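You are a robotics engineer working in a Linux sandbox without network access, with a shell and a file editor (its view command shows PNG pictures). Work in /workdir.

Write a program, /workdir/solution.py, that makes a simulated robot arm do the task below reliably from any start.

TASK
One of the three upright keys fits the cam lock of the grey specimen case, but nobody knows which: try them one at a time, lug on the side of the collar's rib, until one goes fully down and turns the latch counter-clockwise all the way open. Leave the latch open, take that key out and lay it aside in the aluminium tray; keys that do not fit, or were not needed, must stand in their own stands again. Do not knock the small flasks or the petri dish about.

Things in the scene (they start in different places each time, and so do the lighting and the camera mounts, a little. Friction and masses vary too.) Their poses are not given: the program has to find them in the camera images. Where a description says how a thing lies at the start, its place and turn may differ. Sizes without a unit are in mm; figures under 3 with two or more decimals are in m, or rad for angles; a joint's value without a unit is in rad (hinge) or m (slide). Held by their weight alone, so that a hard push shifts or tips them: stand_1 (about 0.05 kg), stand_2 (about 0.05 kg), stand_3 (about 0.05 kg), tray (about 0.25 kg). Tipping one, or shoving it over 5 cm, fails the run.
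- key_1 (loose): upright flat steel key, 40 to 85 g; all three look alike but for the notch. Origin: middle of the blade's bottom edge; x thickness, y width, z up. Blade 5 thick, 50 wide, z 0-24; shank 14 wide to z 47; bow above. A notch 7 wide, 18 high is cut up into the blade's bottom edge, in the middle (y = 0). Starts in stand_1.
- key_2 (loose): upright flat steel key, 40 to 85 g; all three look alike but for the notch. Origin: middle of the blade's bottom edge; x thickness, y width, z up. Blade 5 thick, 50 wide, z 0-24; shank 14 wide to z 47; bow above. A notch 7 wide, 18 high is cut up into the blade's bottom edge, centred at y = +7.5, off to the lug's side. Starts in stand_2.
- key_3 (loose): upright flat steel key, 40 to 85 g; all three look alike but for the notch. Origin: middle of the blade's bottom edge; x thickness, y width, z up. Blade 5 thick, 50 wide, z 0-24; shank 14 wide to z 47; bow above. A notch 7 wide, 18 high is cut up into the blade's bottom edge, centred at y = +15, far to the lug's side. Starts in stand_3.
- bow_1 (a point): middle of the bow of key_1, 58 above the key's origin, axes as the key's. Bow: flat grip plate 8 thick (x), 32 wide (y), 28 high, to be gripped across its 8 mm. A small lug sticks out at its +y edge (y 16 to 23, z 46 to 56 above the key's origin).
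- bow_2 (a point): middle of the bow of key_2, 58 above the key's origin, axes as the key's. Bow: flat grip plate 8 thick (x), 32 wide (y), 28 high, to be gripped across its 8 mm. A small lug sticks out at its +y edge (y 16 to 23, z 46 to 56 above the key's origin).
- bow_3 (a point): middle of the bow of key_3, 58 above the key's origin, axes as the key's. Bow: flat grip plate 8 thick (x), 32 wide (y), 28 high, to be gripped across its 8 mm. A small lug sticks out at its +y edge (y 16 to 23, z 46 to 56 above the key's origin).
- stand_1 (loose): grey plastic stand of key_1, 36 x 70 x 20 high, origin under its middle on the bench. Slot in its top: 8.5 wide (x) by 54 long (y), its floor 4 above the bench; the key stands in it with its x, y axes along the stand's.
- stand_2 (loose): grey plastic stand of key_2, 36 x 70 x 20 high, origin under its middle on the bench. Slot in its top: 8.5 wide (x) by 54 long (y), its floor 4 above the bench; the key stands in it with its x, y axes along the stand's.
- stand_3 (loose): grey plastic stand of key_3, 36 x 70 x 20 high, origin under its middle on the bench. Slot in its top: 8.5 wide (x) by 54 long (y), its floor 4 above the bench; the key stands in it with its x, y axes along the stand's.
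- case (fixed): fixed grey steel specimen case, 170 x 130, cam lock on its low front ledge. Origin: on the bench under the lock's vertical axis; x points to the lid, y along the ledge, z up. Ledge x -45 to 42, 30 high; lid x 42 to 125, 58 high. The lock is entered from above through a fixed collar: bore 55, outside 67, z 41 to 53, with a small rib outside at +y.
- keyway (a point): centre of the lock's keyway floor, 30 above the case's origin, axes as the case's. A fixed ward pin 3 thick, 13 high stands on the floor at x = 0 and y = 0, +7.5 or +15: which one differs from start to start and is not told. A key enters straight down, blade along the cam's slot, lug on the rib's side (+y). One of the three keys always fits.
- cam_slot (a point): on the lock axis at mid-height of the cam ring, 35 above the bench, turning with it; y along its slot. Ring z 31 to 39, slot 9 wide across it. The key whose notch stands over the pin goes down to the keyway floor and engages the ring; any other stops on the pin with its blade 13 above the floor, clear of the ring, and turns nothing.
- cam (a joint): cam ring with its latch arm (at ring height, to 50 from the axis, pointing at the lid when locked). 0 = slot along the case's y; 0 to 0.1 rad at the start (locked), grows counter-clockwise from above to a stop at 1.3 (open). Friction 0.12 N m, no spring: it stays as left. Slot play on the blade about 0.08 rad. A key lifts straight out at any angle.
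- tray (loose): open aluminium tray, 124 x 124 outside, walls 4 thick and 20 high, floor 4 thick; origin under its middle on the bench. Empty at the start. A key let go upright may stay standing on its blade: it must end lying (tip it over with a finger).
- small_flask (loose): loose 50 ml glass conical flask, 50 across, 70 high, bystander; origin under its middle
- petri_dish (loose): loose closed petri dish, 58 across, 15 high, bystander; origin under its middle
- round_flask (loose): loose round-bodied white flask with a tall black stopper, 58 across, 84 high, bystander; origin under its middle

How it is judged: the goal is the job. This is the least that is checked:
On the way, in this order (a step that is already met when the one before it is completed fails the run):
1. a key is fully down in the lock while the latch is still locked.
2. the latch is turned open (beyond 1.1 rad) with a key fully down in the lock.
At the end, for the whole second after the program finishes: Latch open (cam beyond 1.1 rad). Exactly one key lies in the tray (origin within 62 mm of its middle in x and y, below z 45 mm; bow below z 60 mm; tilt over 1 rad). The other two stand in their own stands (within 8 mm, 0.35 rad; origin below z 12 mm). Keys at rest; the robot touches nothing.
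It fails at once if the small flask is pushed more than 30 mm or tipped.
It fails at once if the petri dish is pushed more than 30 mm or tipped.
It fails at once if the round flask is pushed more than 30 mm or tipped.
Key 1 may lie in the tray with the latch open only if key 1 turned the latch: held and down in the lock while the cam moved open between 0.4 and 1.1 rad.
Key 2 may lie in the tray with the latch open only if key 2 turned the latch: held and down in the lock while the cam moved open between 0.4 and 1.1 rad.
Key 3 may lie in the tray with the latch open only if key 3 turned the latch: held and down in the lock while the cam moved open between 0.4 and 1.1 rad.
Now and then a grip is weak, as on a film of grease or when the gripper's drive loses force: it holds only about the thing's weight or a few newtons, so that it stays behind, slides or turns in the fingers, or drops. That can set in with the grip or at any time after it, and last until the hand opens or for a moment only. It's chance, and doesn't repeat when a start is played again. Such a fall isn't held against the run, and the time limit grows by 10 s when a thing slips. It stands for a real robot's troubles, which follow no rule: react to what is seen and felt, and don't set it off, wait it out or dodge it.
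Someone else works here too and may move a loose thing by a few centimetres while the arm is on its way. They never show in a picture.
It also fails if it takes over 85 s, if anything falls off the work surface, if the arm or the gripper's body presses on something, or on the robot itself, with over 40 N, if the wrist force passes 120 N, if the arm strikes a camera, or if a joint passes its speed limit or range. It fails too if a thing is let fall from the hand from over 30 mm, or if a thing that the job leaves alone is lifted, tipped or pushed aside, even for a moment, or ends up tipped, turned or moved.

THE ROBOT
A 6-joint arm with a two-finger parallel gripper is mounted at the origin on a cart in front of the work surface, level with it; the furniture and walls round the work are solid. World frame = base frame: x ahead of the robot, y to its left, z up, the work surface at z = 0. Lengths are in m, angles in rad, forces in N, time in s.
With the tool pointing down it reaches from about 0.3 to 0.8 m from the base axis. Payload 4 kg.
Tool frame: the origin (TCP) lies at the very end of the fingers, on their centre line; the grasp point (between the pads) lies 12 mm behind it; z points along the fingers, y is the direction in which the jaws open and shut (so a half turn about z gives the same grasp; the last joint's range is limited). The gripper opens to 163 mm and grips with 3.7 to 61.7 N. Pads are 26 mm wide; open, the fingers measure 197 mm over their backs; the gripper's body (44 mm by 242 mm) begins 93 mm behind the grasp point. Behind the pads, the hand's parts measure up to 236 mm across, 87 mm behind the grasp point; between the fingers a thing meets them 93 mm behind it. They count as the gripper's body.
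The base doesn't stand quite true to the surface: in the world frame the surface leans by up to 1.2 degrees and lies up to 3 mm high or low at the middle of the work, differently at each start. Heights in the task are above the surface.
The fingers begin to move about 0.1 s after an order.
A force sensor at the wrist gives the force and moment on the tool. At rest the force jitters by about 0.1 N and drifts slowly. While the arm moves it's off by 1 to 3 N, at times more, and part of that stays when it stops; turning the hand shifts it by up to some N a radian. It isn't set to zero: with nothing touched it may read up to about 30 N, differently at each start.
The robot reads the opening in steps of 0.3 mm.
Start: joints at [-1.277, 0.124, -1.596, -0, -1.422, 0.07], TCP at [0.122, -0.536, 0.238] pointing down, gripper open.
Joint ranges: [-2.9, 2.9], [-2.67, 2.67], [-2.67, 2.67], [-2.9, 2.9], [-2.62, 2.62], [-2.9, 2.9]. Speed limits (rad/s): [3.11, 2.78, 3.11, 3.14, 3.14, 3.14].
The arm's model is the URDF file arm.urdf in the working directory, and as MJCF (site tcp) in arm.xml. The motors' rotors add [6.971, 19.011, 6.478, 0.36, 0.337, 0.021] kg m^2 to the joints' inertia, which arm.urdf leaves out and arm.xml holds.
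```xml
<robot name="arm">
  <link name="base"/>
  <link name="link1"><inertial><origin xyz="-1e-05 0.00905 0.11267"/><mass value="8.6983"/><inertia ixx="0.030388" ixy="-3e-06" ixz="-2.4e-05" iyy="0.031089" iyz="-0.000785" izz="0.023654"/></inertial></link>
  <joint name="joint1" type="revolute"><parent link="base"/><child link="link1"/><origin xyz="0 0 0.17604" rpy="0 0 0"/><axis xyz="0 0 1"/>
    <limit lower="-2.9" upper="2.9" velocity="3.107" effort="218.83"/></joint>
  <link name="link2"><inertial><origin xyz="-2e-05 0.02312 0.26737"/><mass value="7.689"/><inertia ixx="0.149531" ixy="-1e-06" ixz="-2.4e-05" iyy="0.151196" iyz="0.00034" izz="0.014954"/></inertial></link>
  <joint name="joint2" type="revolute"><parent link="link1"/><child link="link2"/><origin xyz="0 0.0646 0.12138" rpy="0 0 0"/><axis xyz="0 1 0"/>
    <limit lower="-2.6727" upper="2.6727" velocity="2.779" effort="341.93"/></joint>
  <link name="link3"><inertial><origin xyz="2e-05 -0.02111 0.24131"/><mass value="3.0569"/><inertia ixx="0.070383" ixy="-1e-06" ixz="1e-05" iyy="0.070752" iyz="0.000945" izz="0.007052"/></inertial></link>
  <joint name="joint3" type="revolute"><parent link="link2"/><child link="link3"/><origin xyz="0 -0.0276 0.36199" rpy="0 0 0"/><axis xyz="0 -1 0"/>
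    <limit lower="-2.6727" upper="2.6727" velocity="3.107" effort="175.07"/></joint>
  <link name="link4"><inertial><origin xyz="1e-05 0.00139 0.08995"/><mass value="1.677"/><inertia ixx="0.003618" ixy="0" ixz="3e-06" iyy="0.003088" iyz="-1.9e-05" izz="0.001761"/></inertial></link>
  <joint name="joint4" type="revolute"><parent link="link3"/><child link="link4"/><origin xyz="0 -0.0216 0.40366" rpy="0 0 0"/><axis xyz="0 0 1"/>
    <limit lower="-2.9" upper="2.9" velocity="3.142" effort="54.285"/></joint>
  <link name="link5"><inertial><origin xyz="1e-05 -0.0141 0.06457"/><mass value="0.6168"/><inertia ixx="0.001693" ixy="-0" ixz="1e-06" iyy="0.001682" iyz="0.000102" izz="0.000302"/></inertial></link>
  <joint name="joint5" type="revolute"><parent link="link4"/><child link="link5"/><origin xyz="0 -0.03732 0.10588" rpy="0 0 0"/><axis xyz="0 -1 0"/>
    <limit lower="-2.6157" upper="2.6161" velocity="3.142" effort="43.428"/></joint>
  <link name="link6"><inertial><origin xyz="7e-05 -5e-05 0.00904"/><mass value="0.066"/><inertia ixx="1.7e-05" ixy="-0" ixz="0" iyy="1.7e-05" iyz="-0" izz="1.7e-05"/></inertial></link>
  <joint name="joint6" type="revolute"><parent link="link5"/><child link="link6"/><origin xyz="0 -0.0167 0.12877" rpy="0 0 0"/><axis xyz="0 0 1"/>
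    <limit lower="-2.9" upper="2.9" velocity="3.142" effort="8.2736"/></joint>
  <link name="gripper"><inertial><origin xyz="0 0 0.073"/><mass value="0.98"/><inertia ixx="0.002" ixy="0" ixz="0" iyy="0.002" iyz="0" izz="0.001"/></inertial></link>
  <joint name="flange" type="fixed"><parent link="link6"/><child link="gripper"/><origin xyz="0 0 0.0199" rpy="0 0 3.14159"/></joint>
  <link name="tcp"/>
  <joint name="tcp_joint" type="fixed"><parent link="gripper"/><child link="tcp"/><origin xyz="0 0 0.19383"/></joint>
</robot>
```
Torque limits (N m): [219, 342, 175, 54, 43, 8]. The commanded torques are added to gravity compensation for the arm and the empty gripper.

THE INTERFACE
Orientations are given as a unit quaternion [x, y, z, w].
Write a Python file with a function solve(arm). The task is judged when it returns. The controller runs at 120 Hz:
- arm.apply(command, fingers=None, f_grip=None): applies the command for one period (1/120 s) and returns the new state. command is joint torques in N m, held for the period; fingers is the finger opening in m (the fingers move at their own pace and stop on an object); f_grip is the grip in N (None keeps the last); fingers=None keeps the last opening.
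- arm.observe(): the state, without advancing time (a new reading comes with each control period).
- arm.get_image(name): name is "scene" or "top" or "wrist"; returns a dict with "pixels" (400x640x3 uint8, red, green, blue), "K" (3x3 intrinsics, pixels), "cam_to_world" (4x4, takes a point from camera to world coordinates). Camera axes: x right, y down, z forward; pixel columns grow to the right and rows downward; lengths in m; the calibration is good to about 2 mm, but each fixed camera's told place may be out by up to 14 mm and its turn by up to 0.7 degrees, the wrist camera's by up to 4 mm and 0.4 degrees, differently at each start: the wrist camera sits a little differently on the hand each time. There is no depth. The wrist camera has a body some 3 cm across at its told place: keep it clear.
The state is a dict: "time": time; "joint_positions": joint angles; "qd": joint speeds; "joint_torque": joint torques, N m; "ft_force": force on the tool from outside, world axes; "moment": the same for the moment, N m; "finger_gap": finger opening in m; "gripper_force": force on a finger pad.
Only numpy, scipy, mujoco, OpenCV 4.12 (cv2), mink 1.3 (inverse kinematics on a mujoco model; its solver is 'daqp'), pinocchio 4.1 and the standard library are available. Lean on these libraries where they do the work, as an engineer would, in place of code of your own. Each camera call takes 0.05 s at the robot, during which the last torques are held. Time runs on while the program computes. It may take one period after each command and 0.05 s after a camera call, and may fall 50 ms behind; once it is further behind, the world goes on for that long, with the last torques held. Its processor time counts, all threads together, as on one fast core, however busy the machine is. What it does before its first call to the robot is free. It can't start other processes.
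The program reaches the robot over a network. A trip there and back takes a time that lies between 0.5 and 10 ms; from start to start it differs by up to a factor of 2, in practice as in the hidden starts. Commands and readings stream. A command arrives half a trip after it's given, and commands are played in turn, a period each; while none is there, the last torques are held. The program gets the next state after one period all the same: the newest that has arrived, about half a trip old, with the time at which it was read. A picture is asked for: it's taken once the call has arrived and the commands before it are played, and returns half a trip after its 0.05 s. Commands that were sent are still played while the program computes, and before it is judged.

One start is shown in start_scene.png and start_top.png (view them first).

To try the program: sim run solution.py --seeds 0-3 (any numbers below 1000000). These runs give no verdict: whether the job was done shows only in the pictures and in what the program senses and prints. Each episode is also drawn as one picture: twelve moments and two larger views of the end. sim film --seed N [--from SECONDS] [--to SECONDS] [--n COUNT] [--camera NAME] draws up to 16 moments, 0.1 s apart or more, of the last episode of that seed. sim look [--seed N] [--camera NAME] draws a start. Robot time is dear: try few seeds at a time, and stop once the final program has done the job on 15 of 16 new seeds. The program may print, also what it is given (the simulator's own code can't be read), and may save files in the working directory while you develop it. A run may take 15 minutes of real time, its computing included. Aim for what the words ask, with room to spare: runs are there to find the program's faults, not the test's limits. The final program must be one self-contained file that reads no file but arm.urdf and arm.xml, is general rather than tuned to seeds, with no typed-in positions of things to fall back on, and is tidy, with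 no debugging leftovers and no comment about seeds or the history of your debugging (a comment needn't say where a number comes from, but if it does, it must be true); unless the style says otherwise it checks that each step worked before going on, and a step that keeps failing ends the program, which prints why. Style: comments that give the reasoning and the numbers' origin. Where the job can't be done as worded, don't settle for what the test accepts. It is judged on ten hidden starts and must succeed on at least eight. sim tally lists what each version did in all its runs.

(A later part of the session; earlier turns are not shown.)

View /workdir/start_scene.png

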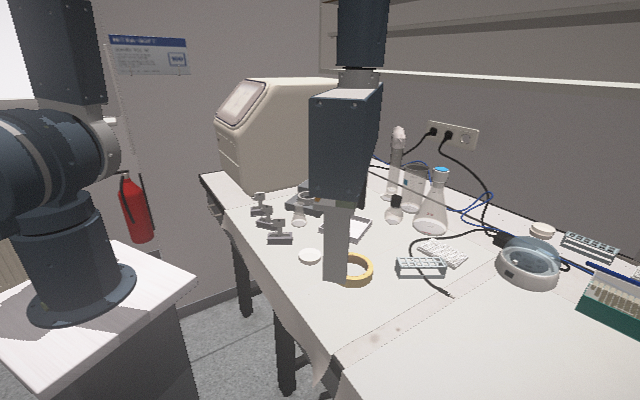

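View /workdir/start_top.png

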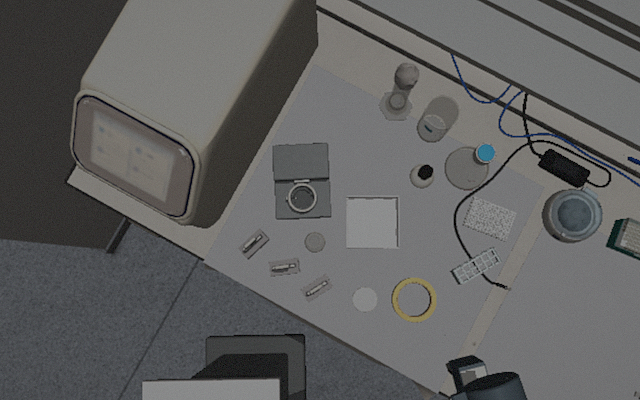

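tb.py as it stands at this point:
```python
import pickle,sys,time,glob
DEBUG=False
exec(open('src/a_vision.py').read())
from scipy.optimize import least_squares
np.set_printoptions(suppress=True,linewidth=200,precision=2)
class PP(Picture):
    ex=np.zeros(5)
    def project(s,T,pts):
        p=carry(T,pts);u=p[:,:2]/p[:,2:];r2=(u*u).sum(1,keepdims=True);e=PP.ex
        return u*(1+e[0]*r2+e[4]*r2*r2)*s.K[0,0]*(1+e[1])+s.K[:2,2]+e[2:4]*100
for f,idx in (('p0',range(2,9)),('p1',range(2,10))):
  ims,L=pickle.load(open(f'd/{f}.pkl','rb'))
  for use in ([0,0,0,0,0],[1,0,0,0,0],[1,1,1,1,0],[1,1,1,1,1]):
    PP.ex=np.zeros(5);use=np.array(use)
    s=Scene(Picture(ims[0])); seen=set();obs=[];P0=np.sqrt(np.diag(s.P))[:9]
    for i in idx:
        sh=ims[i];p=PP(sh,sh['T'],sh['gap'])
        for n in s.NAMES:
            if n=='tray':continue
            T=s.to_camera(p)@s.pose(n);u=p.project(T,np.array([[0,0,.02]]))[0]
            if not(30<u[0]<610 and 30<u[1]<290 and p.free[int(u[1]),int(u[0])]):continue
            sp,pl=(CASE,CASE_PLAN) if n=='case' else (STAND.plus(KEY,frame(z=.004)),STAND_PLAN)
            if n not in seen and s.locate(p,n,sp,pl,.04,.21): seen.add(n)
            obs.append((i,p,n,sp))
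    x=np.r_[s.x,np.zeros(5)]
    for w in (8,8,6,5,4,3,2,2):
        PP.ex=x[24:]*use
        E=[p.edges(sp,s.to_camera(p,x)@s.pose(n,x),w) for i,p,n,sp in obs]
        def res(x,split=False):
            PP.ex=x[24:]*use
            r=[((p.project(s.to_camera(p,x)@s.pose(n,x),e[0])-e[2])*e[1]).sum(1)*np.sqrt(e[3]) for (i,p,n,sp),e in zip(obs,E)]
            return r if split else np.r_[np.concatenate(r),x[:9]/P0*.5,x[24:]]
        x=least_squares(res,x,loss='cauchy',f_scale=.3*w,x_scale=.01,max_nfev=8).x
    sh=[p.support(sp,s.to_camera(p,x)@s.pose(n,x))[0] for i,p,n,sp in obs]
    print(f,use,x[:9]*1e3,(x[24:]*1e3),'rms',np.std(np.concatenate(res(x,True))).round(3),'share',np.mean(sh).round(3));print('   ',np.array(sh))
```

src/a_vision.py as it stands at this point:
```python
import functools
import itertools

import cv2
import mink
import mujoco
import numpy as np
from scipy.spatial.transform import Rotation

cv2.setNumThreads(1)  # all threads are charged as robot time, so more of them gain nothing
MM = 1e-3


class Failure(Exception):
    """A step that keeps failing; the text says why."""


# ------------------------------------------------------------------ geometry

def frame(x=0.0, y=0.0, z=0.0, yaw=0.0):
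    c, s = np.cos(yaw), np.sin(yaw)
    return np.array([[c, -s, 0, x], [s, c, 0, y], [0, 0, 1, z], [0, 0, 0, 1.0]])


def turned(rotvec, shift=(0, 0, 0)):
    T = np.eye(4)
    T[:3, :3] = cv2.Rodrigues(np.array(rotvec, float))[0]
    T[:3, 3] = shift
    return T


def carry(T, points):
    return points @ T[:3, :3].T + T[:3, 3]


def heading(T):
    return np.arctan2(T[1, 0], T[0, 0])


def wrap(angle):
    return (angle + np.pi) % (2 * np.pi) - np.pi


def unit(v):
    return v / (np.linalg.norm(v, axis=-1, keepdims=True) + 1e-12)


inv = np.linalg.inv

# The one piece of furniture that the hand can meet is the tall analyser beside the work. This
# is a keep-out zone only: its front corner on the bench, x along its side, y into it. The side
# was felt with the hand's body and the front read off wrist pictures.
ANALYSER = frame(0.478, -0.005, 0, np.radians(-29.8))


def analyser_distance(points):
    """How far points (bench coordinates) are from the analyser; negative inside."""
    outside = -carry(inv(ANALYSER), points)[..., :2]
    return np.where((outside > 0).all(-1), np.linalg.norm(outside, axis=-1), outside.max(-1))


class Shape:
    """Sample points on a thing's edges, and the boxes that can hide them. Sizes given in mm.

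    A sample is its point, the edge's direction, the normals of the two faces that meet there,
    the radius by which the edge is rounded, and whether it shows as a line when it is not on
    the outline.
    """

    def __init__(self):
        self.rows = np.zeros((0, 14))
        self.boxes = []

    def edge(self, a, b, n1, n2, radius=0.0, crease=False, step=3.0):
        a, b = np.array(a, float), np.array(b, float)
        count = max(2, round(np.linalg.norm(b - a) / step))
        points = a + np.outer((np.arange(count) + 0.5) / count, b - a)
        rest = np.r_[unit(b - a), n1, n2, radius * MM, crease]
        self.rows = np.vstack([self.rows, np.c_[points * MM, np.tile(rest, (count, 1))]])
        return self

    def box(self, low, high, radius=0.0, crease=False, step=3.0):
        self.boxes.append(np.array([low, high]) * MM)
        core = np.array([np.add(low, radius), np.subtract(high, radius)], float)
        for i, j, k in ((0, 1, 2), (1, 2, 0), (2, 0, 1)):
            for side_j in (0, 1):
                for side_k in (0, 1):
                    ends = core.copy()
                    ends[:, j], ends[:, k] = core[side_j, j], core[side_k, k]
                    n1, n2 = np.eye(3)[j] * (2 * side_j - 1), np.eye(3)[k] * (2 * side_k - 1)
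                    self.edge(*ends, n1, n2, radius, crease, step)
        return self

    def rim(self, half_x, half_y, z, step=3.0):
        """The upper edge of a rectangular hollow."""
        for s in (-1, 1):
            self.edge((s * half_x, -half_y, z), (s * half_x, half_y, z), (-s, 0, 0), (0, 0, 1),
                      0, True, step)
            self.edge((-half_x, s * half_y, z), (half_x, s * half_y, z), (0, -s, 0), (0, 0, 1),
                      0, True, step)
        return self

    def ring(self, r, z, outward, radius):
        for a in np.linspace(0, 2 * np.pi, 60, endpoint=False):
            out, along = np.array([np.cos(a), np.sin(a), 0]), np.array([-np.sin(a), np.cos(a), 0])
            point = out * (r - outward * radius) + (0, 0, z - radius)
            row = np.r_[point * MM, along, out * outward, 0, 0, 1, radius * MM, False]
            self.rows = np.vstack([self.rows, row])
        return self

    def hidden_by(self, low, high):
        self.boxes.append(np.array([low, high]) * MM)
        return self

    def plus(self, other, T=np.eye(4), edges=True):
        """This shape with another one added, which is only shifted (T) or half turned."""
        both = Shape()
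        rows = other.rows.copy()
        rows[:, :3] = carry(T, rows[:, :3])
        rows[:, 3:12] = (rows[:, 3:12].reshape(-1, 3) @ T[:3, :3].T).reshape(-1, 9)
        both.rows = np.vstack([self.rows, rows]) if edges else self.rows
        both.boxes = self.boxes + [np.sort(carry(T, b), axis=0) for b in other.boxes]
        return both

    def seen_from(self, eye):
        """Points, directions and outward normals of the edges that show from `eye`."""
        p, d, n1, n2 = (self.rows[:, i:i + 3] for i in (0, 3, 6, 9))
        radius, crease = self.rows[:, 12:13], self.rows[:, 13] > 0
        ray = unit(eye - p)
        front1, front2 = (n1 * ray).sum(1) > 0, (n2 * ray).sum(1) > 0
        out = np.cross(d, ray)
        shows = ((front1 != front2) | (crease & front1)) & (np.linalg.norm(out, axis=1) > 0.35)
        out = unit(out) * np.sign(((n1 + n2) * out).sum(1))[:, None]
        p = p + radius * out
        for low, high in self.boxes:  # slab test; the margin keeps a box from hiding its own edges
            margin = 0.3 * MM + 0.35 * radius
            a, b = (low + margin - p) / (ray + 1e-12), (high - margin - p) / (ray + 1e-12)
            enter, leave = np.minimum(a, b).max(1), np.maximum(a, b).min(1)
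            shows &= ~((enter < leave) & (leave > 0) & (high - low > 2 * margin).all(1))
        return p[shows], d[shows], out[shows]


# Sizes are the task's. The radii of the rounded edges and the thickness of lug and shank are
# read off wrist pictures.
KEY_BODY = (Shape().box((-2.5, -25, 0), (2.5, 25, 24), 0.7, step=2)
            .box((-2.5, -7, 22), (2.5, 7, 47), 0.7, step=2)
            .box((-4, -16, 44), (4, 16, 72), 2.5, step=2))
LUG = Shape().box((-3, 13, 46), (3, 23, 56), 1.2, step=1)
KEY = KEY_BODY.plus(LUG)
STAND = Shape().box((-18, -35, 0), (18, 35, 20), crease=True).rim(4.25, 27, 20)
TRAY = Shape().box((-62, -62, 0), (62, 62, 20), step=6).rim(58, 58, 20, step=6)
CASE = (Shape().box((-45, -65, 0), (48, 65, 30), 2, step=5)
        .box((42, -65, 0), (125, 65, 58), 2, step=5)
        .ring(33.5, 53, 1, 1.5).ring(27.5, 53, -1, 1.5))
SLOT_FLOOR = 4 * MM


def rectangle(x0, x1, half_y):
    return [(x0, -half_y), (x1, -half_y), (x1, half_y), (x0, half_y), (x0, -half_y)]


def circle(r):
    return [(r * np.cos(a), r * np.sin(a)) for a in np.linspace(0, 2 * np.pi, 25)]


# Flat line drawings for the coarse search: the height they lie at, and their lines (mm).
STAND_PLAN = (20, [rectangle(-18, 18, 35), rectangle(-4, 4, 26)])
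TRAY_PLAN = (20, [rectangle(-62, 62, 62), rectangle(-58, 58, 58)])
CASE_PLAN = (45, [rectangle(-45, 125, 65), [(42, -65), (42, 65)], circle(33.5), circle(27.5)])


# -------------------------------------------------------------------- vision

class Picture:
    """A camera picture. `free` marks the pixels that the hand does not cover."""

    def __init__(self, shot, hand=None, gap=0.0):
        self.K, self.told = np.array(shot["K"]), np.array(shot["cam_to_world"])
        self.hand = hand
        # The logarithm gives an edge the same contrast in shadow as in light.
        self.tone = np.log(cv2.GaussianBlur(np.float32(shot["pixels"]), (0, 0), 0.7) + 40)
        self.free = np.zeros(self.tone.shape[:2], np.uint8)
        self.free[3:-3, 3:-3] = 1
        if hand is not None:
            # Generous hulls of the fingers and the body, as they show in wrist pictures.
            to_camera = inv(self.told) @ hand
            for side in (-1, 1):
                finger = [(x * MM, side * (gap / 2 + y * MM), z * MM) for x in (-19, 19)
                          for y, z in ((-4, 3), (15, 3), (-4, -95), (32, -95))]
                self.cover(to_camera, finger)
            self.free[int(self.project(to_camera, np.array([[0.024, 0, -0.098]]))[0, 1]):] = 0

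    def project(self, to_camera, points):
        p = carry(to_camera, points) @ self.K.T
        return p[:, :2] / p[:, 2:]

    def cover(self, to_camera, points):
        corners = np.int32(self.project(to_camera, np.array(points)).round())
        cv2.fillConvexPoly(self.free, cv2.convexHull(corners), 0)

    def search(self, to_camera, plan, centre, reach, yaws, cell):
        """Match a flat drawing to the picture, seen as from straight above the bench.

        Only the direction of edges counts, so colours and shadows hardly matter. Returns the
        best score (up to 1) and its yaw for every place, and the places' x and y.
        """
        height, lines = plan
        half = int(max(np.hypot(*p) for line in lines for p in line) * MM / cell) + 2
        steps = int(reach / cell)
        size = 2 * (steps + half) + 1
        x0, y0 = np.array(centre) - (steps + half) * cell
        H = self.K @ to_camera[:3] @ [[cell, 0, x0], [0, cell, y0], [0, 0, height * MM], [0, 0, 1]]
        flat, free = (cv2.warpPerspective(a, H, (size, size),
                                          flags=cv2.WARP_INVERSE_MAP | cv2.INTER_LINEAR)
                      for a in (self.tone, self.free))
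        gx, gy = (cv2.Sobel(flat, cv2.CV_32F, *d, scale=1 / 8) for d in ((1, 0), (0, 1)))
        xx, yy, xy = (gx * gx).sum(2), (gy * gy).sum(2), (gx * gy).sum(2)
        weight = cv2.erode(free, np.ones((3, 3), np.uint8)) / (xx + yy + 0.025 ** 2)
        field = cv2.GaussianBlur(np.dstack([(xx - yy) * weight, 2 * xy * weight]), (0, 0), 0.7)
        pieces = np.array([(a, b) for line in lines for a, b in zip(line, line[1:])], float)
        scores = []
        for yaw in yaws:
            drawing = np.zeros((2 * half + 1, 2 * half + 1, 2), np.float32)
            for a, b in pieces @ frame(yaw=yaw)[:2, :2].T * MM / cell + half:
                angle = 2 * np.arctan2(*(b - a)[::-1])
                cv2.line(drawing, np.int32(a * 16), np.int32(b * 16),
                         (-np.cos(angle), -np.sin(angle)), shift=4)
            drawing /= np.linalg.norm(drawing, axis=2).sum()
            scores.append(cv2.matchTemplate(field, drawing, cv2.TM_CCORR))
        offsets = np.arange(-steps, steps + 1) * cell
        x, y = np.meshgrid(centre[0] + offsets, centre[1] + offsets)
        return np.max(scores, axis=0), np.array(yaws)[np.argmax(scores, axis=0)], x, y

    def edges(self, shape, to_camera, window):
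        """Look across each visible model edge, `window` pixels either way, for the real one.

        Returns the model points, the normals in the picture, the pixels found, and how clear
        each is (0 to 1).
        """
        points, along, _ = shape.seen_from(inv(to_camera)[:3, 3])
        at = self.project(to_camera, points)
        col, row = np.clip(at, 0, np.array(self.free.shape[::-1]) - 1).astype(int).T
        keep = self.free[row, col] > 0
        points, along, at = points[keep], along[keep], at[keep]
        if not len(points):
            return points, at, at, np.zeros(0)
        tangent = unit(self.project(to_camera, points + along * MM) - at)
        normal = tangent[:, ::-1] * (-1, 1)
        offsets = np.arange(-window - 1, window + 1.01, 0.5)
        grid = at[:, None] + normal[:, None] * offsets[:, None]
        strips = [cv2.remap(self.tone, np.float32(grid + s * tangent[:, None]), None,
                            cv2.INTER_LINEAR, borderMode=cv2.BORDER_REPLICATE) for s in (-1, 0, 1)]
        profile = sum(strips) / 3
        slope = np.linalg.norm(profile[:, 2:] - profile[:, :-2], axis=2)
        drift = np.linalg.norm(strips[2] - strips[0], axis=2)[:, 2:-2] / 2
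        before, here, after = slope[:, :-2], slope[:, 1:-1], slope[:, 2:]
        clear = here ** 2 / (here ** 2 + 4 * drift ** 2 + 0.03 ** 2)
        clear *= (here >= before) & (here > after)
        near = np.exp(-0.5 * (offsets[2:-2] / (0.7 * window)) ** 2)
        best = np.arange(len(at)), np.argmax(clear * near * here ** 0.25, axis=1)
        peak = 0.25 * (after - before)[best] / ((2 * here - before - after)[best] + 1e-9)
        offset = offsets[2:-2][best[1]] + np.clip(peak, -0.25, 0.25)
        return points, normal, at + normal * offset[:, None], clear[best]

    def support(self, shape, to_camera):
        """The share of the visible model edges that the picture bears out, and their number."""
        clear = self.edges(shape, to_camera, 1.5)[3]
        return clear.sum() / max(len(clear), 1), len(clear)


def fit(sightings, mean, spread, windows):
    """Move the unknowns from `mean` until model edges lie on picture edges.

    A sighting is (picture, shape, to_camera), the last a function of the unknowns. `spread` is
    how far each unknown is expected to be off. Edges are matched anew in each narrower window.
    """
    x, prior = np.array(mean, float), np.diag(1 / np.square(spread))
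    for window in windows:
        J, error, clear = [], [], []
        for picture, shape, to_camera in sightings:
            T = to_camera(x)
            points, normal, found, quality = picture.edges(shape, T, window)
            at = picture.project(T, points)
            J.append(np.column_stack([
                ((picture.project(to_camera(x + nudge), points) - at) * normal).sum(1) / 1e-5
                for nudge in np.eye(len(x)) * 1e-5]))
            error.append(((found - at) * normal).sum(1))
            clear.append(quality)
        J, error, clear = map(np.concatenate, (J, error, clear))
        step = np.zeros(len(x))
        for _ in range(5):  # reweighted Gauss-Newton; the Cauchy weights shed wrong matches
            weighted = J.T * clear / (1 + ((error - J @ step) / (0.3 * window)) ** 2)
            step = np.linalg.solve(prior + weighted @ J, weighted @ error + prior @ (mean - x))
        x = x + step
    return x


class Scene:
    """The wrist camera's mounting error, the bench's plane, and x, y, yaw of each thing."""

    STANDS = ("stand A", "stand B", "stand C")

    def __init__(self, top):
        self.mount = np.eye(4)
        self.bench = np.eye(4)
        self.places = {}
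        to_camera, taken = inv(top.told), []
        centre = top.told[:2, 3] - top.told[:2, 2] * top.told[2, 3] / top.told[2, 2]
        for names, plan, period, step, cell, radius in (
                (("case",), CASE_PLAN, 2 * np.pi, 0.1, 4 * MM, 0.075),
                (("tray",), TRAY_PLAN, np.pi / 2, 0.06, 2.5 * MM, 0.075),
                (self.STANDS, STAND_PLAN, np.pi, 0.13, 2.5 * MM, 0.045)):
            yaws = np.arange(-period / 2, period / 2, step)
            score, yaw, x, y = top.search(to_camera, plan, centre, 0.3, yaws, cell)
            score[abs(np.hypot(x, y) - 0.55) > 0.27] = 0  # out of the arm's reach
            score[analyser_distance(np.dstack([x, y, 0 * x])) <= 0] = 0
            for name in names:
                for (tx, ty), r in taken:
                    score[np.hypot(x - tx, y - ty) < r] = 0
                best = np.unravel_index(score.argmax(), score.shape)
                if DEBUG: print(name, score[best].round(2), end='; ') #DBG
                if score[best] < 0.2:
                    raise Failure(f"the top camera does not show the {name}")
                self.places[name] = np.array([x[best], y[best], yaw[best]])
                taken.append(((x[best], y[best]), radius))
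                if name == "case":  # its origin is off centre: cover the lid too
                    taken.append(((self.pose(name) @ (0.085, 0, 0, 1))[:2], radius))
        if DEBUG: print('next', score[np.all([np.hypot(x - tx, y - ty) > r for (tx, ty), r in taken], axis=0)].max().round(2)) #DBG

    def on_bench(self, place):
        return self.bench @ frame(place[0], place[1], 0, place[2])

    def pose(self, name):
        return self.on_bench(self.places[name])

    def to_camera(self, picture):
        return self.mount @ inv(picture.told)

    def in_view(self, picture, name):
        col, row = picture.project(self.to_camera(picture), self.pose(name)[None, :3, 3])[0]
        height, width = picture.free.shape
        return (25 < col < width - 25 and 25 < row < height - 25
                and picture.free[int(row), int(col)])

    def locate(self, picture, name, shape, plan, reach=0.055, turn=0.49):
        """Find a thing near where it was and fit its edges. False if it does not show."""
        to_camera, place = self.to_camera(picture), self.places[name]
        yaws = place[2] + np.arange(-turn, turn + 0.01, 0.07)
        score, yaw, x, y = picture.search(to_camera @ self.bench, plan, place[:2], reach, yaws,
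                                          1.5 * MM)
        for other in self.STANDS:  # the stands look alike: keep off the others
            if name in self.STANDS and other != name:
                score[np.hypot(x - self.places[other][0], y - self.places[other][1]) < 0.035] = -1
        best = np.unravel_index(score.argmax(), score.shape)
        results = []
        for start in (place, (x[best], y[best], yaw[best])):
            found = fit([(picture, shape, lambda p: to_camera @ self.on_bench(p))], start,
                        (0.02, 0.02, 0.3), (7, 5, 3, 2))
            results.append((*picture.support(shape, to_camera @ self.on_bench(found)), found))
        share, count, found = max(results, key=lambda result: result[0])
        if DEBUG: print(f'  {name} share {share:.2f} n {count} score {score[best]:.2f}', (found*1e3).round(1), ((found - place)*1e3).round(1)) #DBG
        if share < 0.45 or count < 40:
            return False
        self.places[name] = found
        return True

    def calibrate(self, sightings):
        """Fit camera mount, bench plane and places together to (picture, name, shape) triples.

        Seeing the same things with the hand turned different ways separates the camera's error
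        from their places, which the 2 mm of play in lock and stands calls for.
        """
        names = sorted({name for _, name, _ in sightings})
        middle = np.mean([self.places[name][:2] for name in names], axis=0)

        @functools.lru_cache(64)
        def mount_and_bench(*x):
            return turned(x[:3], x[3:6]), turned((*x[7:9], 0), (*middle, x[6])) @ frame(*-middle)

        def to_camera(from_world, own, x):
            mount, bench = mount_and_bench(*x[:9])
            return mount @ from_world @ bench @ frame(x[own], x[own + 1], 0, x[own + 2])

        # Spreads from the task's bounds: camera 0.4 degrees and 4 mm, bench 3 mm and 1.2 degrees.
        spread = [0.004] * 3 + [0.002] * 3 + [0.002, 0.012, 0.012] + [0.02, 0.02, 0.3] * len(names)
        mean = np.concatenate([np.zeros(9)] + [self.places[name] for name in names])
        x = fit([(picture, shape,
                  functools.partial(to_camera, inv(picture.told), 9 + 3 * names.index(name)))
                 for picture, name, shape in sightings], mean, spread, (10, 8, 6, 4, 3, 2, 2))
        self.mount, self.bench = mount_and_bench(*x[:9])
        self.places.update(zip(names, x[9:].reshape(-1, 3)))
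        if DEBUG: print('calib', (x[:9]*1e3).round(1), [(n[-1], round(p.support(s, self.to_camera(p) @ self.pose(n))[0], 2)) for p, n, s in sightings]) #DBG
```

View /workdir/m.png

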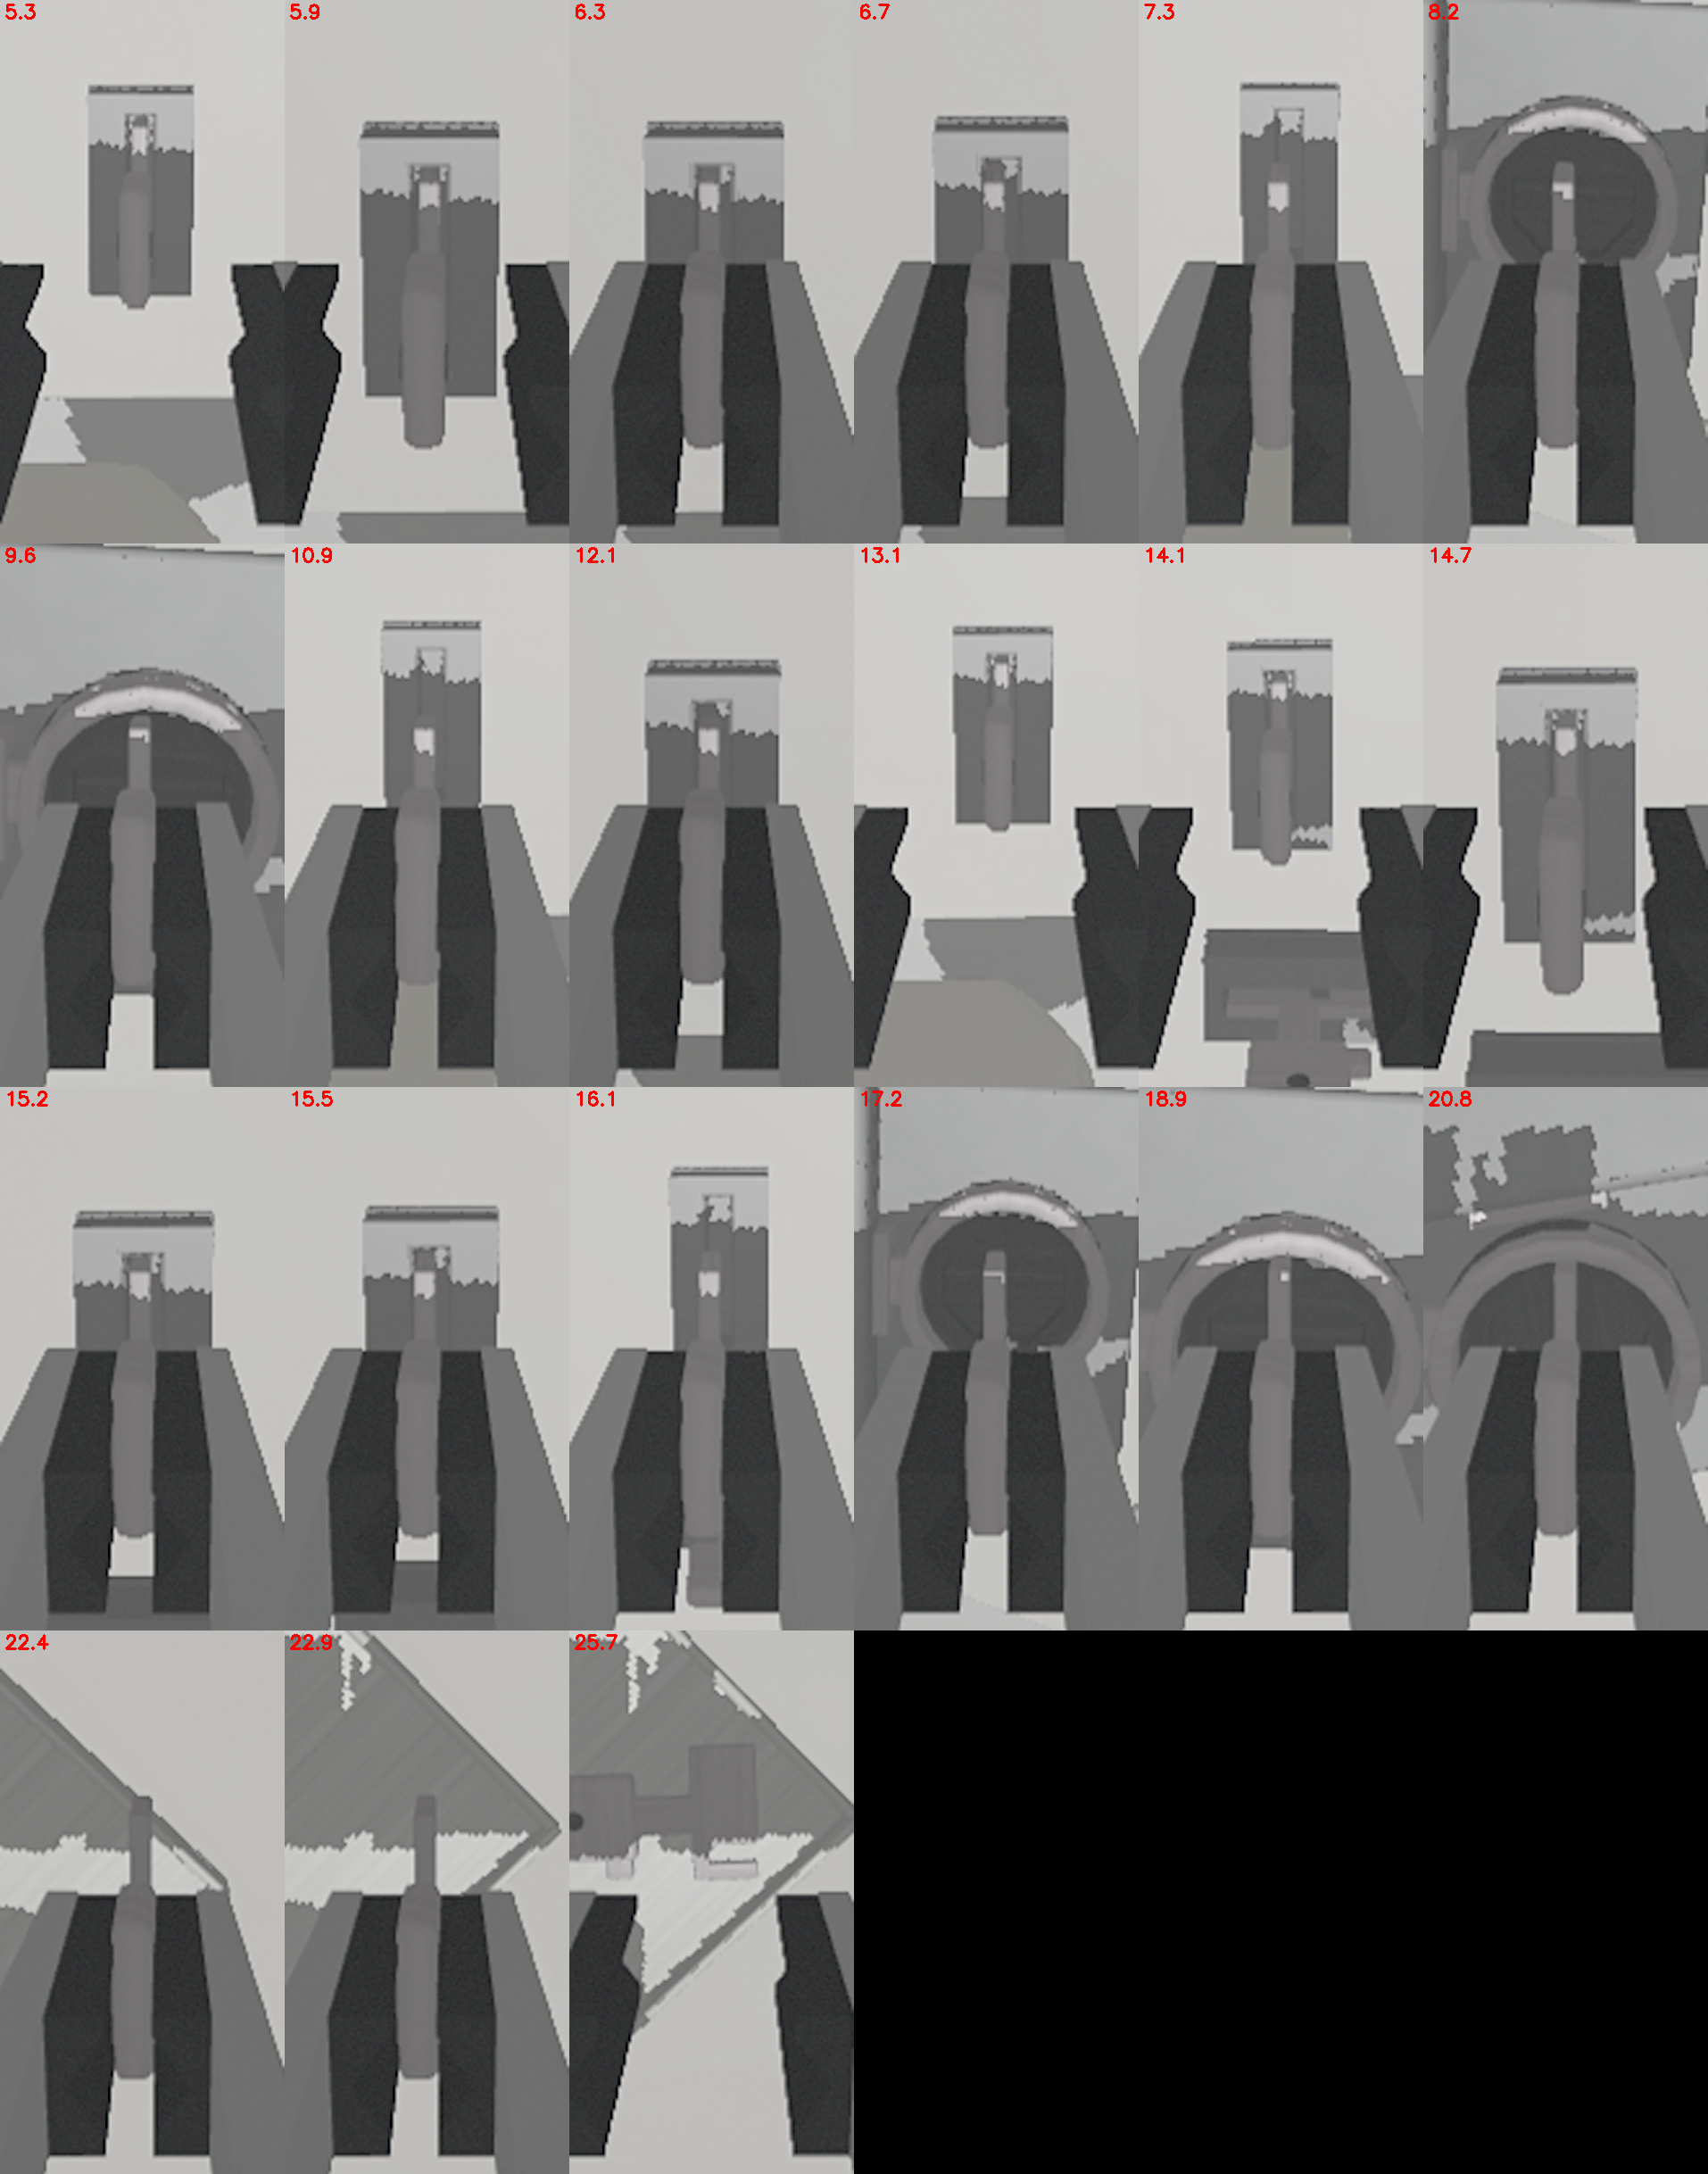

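```bash
cd /workdir; python - <<'E'
s=open('src/a_vision.py').read()
s=s.replace('''        # The logarithm gives an edge the same contrast in shadow as in light.
        self.tone = np.log(cv2.GaussianBlur(np.float32(shot["pixels"]), (0, 0), 0.7) + 40)
''','''        # Contrast is taken relative to this tone, so that an edge counts alike in shadow and in
        # light; the 40 keeps the noise in black parts from counting.
        self.tone = cv2.GaussianBlur(np.float32(shot["pixels"]), (0, 0), 0.7) + 40
''')
s=s.replace("for a in (self.tone, self.free))","for a in (np.log(self.tone), self.free))")
s=s.replace('''        strips = [cv2.remap(self.tone, np.float32(grid + s * tangent[:, None]), None,
                            cv2.INTER_LINEAR, borderMode=cv2.BORDER_REPLICATE) for s in (-1, 0, 1)]
        profile = sum(strips) / 3
''','''        strips = np.array([cv2.remap(self.tone, np.float32(grid + s * tangent[:, None]), None,
                                     cv2.INTER_LINEAR, borderMode=cv2.BORDER_REPLICATE)
                           for s in (-1, 0, 1)])
        strips /= strips.mean(axis=(0, 2), keepdims=True)
        profile = strips.mean(0)
''')
open('src/a_vision.py','w').write(s)
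E
cat > tb.py <<'E'
import pickle,sys,time,glob
DEBUG=False
exec(open('src/a_vision.py').read())
from scipy.optimize import least_squares
np.set_printoptions(suppress=True,linewidth=200,precision=2)
ST=STAND.plus(KEY_BODY,frame(z=.004))
A=pickle.load(open('d/p0.pkl','rb'))[0];B=pickle.load(open('d/r2186309.pkl','rb'))[0];C=pickle.load(open('d/p1.pkl','rb'))[0]
for nm,top,views in (('3 all',A[0],A[2:9]+B[1:5]),('3 p0',A[0],A[2:9]),('3 sv',A[0],B[1:4]),('3 sv+1',A[0],B[1:5]),('17',C[0],C[2:10]),('17a',C[0],C[2:6])):
    s=Scene(Picture(top));S=[]
    for sh in views:
        p=Picture(sh,sh['T'],sh['gap'])
        for n in ('case',)+s.STANDS:
            sp,pl=(CASE,CASE_PLAN) if n=='case' else (ST,STAND_PLAN)
            if s.in_view(p,n) and s.locate(p,n,sp,pl,turn=.21): S.append((p,n,sp))
    s.calibrate(S)
    print(nm,Rotation.from_matrix(s.mount[:3,:3]).as_rotvec()*1e3,s.mount[:3,3]*1e3,Rotation.from_matrix(s.bench[:3,:3]).as_rotvec()[:2]*1e3,*[s.pose(n)[:3,3]*1e3 for n in ('case',)+s.STANDS])
    if nm in('3 all','17'):
        R={}
        for p,n,sp in S:
            T=s.to_camera(p)@s.pose(n);pts,al,out=sp.seen_from(inv(T)[:3,3])
            P,N,F,Q=p.edges(sp,T,2);o=out[[np.argmin(abs(pts-q).sum(1)) for q in P]]
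            at=p.project(T,P);sg=np.sign(((p.project(T,P+o*1e-3)-at)*N).sum(1));e=((F-at)*N).sum(1)*sg*carry(T,P)[:,2]/325*1e3
            r=np.hypot(P[:,0],P[:,1])*1e3;z=P[:,2]*1e3
            cl=np.where(r<30.5,'in',np.where(r<36,'out',np.where(z<10,'bot',np.where(z<35,'ledge','lid')))) if n=='case' else np.where(z>47,'bow',np.where(z>20.5,'blade',np.where(z<1,'sbot',np.where((abs(P[:,0])<.005)&(abs(P[:,1])<.03),'slot','stop'))))
            for c,v,q in zip(cl,e,Q):
                if q>.6:R.setdefault(str(c),[]).append(v)
        print({k:(round(float(np.median(v)),2),round(float(np.std(v)),2),len(v)) for k,v in R.items()})
E
python tb.py
```

```text
3 all [-3.86 -5.61 -0.89] [ 0.09 -1.23  2.37] [  7.17 -16.36] [ 605.19 -248.81    0.9 ] [ 468.59 -102.77   -0.29] [ 340.76 -319.94   -3.94] [ 386.58 -240.94   -2.62]
{'sbot': (-0.05, 0.35, 770), 'stop': (-0.81, 0.87, 1523), 'slot': (-0.44, 0.87, 550), 'blade': (-0.17, 0.74, 267), 'bow': (0.0, 0.65, 703), 'bot': (-0.2, 0.7, 267), 'ledge': (-0.06, 0.31, 227), 'lid': (-0.78, 0.27, 87), 'out': (-0.32, 0.51, 199), 'in': (0.17, 0.37, 178)}
3 p0 [-4.66 -6.95 -1.41] [ 0.52 -1.51  1.78] [  3.89 -17.47] [ 605.1  -248.74    0.59] [ 468.66 -102.66   -1.23] [ 340.74 -319.9    -4.31] [ 386.51 -241.2    -3.2 ]
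3 sv [-2.07 -4.1   0.88] [ 0.11 -0.58  3.76] [  3.78 -24.64] [ 606.43 -248.79   -0.02] [ 468.29 -100.89   -2.86] [ 339.75 -320.46   -6.86] [ 386.26 -240.56   -5.41]
3 sv+1 [-2.41 -2.27 -0.59] [-0.89 -0.61  2.46] [ 10.42 -16.65] [ 605.41 -249.04    0.37] [ 468.37 -102.63   -0.39] [ 340.63 -319.77   -4.78] [ 386.74 -240.54   -3.19]
17 [-0.44 -1.58  4.09] [-0.97 -1.76 -1.9 ] [13.04  0.78] [ 591.75 -222.92    1.41] [ 446.01 -263.93    0.99] [ 358.9  -269.08    0.99] [468.12 -47.31   3.8 ]
{'sbot': (-0.31, 0.34, 463), 'stop': (-0.95, 0.65, 944), 'slot': (-0.69, 0.73, 370), 'blade': (-0.25, 0.58, 268), 'bow': (-0.02, 0.46, 523), 'ledge': (0.01, 0.27, 156), 'lid': (-0.21, 0.38, 86), 'out': (-0.53, 0.57, 125), 'in': (-0.14, 0.11, 39), 'bot': (-0.87, 0.18, 25)}
17a [ 5.08 -1.87  3.09] [-0.8   0.03 -1.1 ] [14.1  -3.15] [ 592.27 -222.78    1.15] [ 445.66 -263.93    0.11] [ 358.05 -268.83   -0.23] [468.74 -46.34   3.25]
```

```bash
cd /workdir; python - <<'E'
s=open('src/a_vision.py').read()
s=s.replace("STAND = Shape().box((-18, -35, 0), (18, 35, 20), crease=True).rim(4.25, 27, 20)","STAND = Shape().box((-18, -35, 0), (18, 35, 20), 0.8, step=2).rim(4.25, 27, 20, step=4)")
s=s.replace("(125, 65, 58), 2, step=5)","(125, 65, 58), 3, step=5)").replace("ring(33.5, 53, 1, 1.5)","ring(33.5, 53, 1, 2.5)")
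open('src/a_vision.py','w').write(s)
E
python tb.py
```

```text
3 all [-4.15 -4.78 -1.01] [-0.17 -1.5   2.63] [  5.79 -21.06] [ 605.34 -248.78    1.48] [ 468.7  -102.93   -0.56] [ 341.06 -319.75   -4.5 ] [ 386.97 -241.04   -3.08]
{'sbot': (-0.24, 0.32, 1110), 'stop': (-0.78, 0.44, 1275), 'slot': (-0.36, 0.86, 444), 'blade': (-0.08, 0.74, 276), 'bow': (0.02, 0.68, 708), 'bot': (-0.21, 0.74, 274), 'ledge': (-0.08, 0.32, 225), 'lid': (-0.7, 0.25, 87), 'out': (-0.13, 0.53, 191), 'in': (0.19, 0.36, 178)}
3 p0 [-4.6  -6.05 -1.06] [ 0.22 -1.55  2.02] [  3.94 -21.96] [ 605.27 -248.71    1.03] [ 468.75 -102.85   -1.39] [ 341.11 -319.78   -5.05] [ 386.94 -241.21   -3.73]
3 sv [-1.88 -3.6  -0.82] [-0.13 -0.57  3.36] [  3.71 -24.49] [ 606.25 -248.92    0.35] [ 468.55 -101.63   -2.48] [ 340.25 -320.01   -6.43] [ 386.66 -240.49   -5.  ]
3 sv+1 [-2.99 -2.03 -1.3 ] [-1.   -0.93  2.56] [  7.77 -20.48] [ 605.48 -249.08    0.87] [ 468.55 -102.96   -0.79] [ 340.93 -319.64   -5.09] [ 387.08 -240.58   -3.53]
17 [-2.18 -1.56  3.87] [-0.94 -2.24 -1.81] [12.03 -3.26] [ 592.01 -222.96    1.74] [ 446.27 -263.87    0.77] [ 358.96 -269.12    0.42] [468.39 -47.55   3.45]
{'sbot': (-0.28, 0.33, 704), 'stop': (-0.81, 0.37, 755), 'slot': (-0.55, 0.64, 281), 'blade': (-0.07, 0.52, 277), 'bow': (-0.04, 0.48, 527), 'ledge': (0.03, 0.23, 153), 'lid': (-0.1, 0.26, 82), 'out': (-0.46, 0.59, 130), 'in': (-0.2, 0.12, 39), 'bot': (-0.56, 0.2, 25)}
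17a [ 2.79 -0.72  3.38] [-1.16 -0.65 -1.32] [14.59 -4.8 ] [ 592.35 -222.86    1.39] [ 445.91 -263.88    0.09] [ 358.36 -268.86   -0.4 ] [468.74 -46.69   3.37]
```

```bash
cd /workdir; cp tb.py tb2.py; sed -i 's/^ST=.*/r,sh,h=map(float,sys.argv[1:4]);ST=Shape().box((-18+sh,-35+sh,0),(18-sh,35-sh,h),r,step=2).rim(4.25,27,h,step=4).plus(KEY_BODY,frame(z=.004))/' tb2.py; for a in "2 0 20" "0.5 0.5 20" "1.5 0.4 20" "0.5 0.2 18.5"; do (python tb2.py $a > "d/o_${a// /_}.txt") & done; wait; tail -n 20 d/o_*
```

```text
==> d/o_0.5_0.2_18.5.txt <==
3 all [-2.99 -4.38 -0.69] [-0.27 -1.04  2.07] [  7.2  -17.96] [ 605.18 -248.71    1.13] [ 468.61 -103.11   -0.27] [ 341.27 -319.68   -4.12] [ 387.05 -241.05   -2.73]
{'sbot': (-0.04, 0.26, 1145), 'stop': (-0.5, 0.42, 1250), 'slot': (-0.25, 0.91, 466), 'blade': (-0.16, 0.8, 277), 'bow': (0.01, 0.66, 698), 'bot': (-0.27, 0.71, 273), 'ledge': (-0.14, 0.31, 225), 'lid': (-0.5, 0.21, 87), 'out': (-0.15, 0.52, 191), 'in': (0.12, 0.32, 178)}
3 p0 [-3.06 -5.46 -1.37] [ 0.13 -1.08  1.72] [  5.27 -19.47] [ 605.14 -248.72    1.01] [ 468.77 -102.95   -0.88] [ 341.26 -319.61   -4.51] [ 387.04 -241.1    -3.2 ]
3 sv [-0.9  -2.93 -0.25] [-0.58 -0.17  2.55] [  6.35 -19.  ] [ 605.67 -248.81    0.29] [ 468.46 -102.27   -1.38] [ 340.79 -319.94   -5.19] [ 386.82 -240.72   -3.82]
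3 sv+1 [-2.02 -2.3  -0.23] [-1.   -0.58  2.1 ] [  8.14 -17.09] [ 605.25 -248.89    0.68] [ 468.37 -103.08   -0.47] [ 341.21 -319.76   -4.4 ] [ 387.04 -240.81   -2.98]
17 [-0.75 -0.75  4.07] [-1.21 -1.84 -2.14] [14.16 -0.1 ] [ 591.82 -223.      1.62] [ 446.19 -263.93    1.03] [ 359.09 -268.94    0.95] [468.13 -47.71   4.09]
{'sbot': (-0.07, 0.25, 703), 'stop': (-0.5, 0.46, 762), 'slot': (-0.31, 0.72, 297), 'blade': (-0.21, 0.56, 289), 'bow': (-0.06, 0.5, 528), 'ledge': (-0.02, 0.23, 157), 'lid': (-0.1, 0.25, 82), 'out': (-0.47, 0.58, 131), 'in': (-0.17, 0.14, 39), 'bot': (-0.64, 0.17, 25)}
17a [1.27 0.65 2.31] [-1.62 -1.14 -1.95] [15.2  -0.52] [ 592.09 -223.14    1.32] [ 445.97 -263.9     0.62] [ 358.88 -268.68    0.51] [468.72 -47.18   3.93]

==> d/o_0.5_0.5_20.txt <==
3 all [-2.91 -4.2  -0.46] [-0.34 -1.12  2.19] [  5.84 -19.97] [ 605.22 -248.65    1.32] [ 468.62 -103.28   -0.56] [ 341.5  -319.6    -4.36] [ 387.23 -241.09   -2.99]
{'sbot': (0.02, 0.32, 1151), 'stop': (-0.32, 0.34, 1278), 'slot': (-0.38, 0.85, 443), 'blade': (-0.05, 0.83, 280), 'bow': (0.03, 0.68, 705), 'bot': (-0.3, 0.7, 274), 'ledge': (-0.16, 0.31, 225), 'lid': (-0.65, 0.25, 87), 'out': (-0.17, 0.52, 191), 'in': (0.12, 0.34, 179)}
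3 p0 [-3.1  -5.18 -1.25] [ 0.05 -1.21  1.82] [  3.35 -22.15] [ 605.16 -248.71    1.32] [ 468.8  -103.1    -1.21] [ 341.5  -319.5    -4.76] [ 387.18 -241.14   -3.48]
3 sv [-0.69 -2.65 -0.76] [-0.75 -0.18  2.53] [  5.93 -19.4 ] [ 605.56 -248.79    0.38] [ 468.53 -102.68   -1.42] [ 341.04 -319.75   -5.18] [ 387.05 -240.78   -3.82]
3 sv+1 [-1.56 -2.6  -0.05] [-0.94 -0.52  2.16] [  7.15 -18.06] [ 605.22 -248.81    0.74] [ 468.34 -103.32   -0.7 ] [ 341.41 -319.72   -4.54] [ 387.24 -240.93   -3.14]
17 [-1.3  -1.01  4.3 ] [-1.15 -2.05 -2.  ] [13.54 -2.26] [ 591.9  -222.98    1.62] [ 446.28 -263.86    0.74] [ 359.15 -268.93    0.47] [468.12 -47.83   3.71]
{'sbot': (0.05, 0.32, 706), 'stop': (-0.31, 0.32, 782), 'slot': (-0.49, 0.67, 285), 'blade': (-0.06, 0.58, 283), 'bow': (-0.05, 0.54, 527), 'ledge': (0.02, 0.25, 155), 'lid': (-0.08, 0.25, 82), 'out': (-0.45, 0.6, 129), 'in': (-0.14, 0.12, 39), 'bot': (-0.63, 0.18, 25)}
17a [ 0.75 -0.13  3.17] [-1.37 -1.44 -1.94] [13.2  -1.75] [ 591.99 -223.12    1.43] [ 446.12 -264.08    0.63] [ 359.12 -268.87    0.42] [468.42 -47.33   3.54]

==> d/o_1.5_0.4_20.txt <==
3 all [-2.06 -4.32 -0.4 ] [-0.31 -0.81  2.06] [  6.47 -19.  ] [ 605.17 -248.65    1.16] [ 468.57 -103.38   -0.5 ] [ 341.57 -319.64   -4.31] [ 387.22 -241.11   -2.93]
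{'sbot': (-0.04, 0.2, 240), 'stop': (-0.03, 0.36, 2087), 'slot': (-0.36, 0.87, 445), 'blade': (-0.07, 0.87, 288), 'bow': (0.0, 0.68, 709), 'bot': (-0.32, 0.69, 273), 'ledge': (-0.16, 0.3, 225), 'lid': (-0.59, 0.23, 87), 'out': (-0.17, 0.53, 195), 'in': (0.11, 0.32, 180)}
3 p0 [-1.86 -5.36 -1.42] [ 0.11 -0.84  1.79] [  5.51 -20.54] [ 605.12 -248.65    1.13] [ 468.72 -103.22   -0.87] [ 341.49 -319.44   -4.68] [ 387.13 -241.08   -3.31]
3 sv [ 0.11 -2.55 -1.43] [-0.86  0.16  2.27] [  6.61 -17.19] [ 605.34 -248.88    0.33] [ 468.68 -103.     -1.05] [ 341.26 -319.66   -4.68] [ 387.17 -240.82   -3.37]
3 sv+1 [-1.36 -2.82 -0.02] [-0.9  -0.42  1.97] [  6.58 -16.95] [ 605.14 -248.79    0.6 ] [ 468.36 -103.37   -0.76] [ 341.54 -319.77   -4.33] [ 387.25 -240.97   -3.04]
17 [-1.02 -0.73  4.23] [-1.24 -1.95 -2.11] [13.78 -1.74] [ 591.87 -223.      1.54] [ 446.23 -263.91    0.73] [ 359.21 -268.89    0.51] [468.13 -47.89   3.74]
{'stop': (0.03, 0.4, 1216), 'slot': (-0.47, 0.67, 283), 'blade': (-0.07, 0.58, 287), 'bow': (-0.07, 0.54, 529), 'sbot': (0.05, 0.12, 192), 'ledge': (0.02, 0.24, 155), 'lid': (-0.09, 0.25, 82), 'out': (-0.45, 0.58, 129), 'in': (-0.15, 0.12, 39), 'bot': (-0.64, 0.18, 25)}
17a [-0.32  0.3   2.67] [-1.5  -1.73 -2.06] [13.33 -1.43] [ 591.97 -223.17    1.43] [ 446.17 -264.02    0.68] [ 359.24 -268.78    0.49] [468.61 -47.6    3.59]

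==> d/o_2_0_20.txt <==
3 all [-3.18 -4.25 -1.01] [-0.32 -1.22  2.48] [  6.37 -21.05] [ 605.3  -248.76    1.53] [ 468.7  -103.11   -0.41] [ 341.2  -319.68   -4.48] [ 387.03 -241.     -3.01]
{'stop': (-0.26, 0.4, 2292), 'slot': (-0.4, 0.86, 440), 'blade': (-0.09, 0.78, 278), 'bow': (0.02, 0.7, 702), 'bot': (-0.28, 0.71, 275), 'ledge': (-0.12, 0.31, 225), 'lid': (-0.74, 0.26, 87), 'out': (-0.15, 0.52, 193), 'in': (0.16, 0.33, 178)}
3 p0 [-3.19 -5.71 -1.32] [ 0.17 -1.2   1.96] [  5.03 -21.87] [ 605.23 -248.69    1.13] [ 468.73 -102.99   -1.13] [ 341.22 -319.65   -5.01] [ 386.98 -241.08   -3.61]
3 sv [-0.8  -2.92 -1.56] [-0.51 -0.15  2.82] [  5.09 -20.87] [ 605.82 -248.98    0.36] [ 468.73 -102.25   -1.76] [ 340.75 -319.79   -5.54] [ 386.91 -240.58   -4.17]
3 sv+1 [-2.03 -2.42 -0.71] [-0.95 -0.63  2.31] [  6.85 -18.97] [ 605.31 -248.97    0.81] [ 468.5  -103.1    -0.79] [ 341.23 -319.72   -4.69] [ 387.12 -240.78   -3.27]
17 [-1.49 -0.98  3.91] [-1.13 -2.05 -1.96] [12.66 -2.42] [ 591.92 -222.99    1.68] [ 446.27 -263.89    0.81] [ 359.12 -268.99    0.53] [468.31 -47.73   3.6 ]
{'stop': (-0.2, 0.42, 1381), 'slot': (-0.51, 0.66, 282), 'blade': (-0.09, 0.58, 277), 'bow': (-0.05, 0.48, 527), 'ledge': (0.0, 0.23, 154), 'lid': (-0.13, 0.25, 82), 'out': (-0.45, 0.59, 129), 'in': (-0.18, 0.11, 39), 'sbot': (-0.25, 0.19, 32), 'bot': (-0.6, 0.18, 25)}
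17a [1.12 0.48 2.51] [-1.57 -1.21 -1.73] [14.13 -2.49] [ 592.18 -223.1     1.36] [ 446.01 -263.88    0.42] [ 358.88 -268.74    0.14] [468.82 -47.26   3.54]
```

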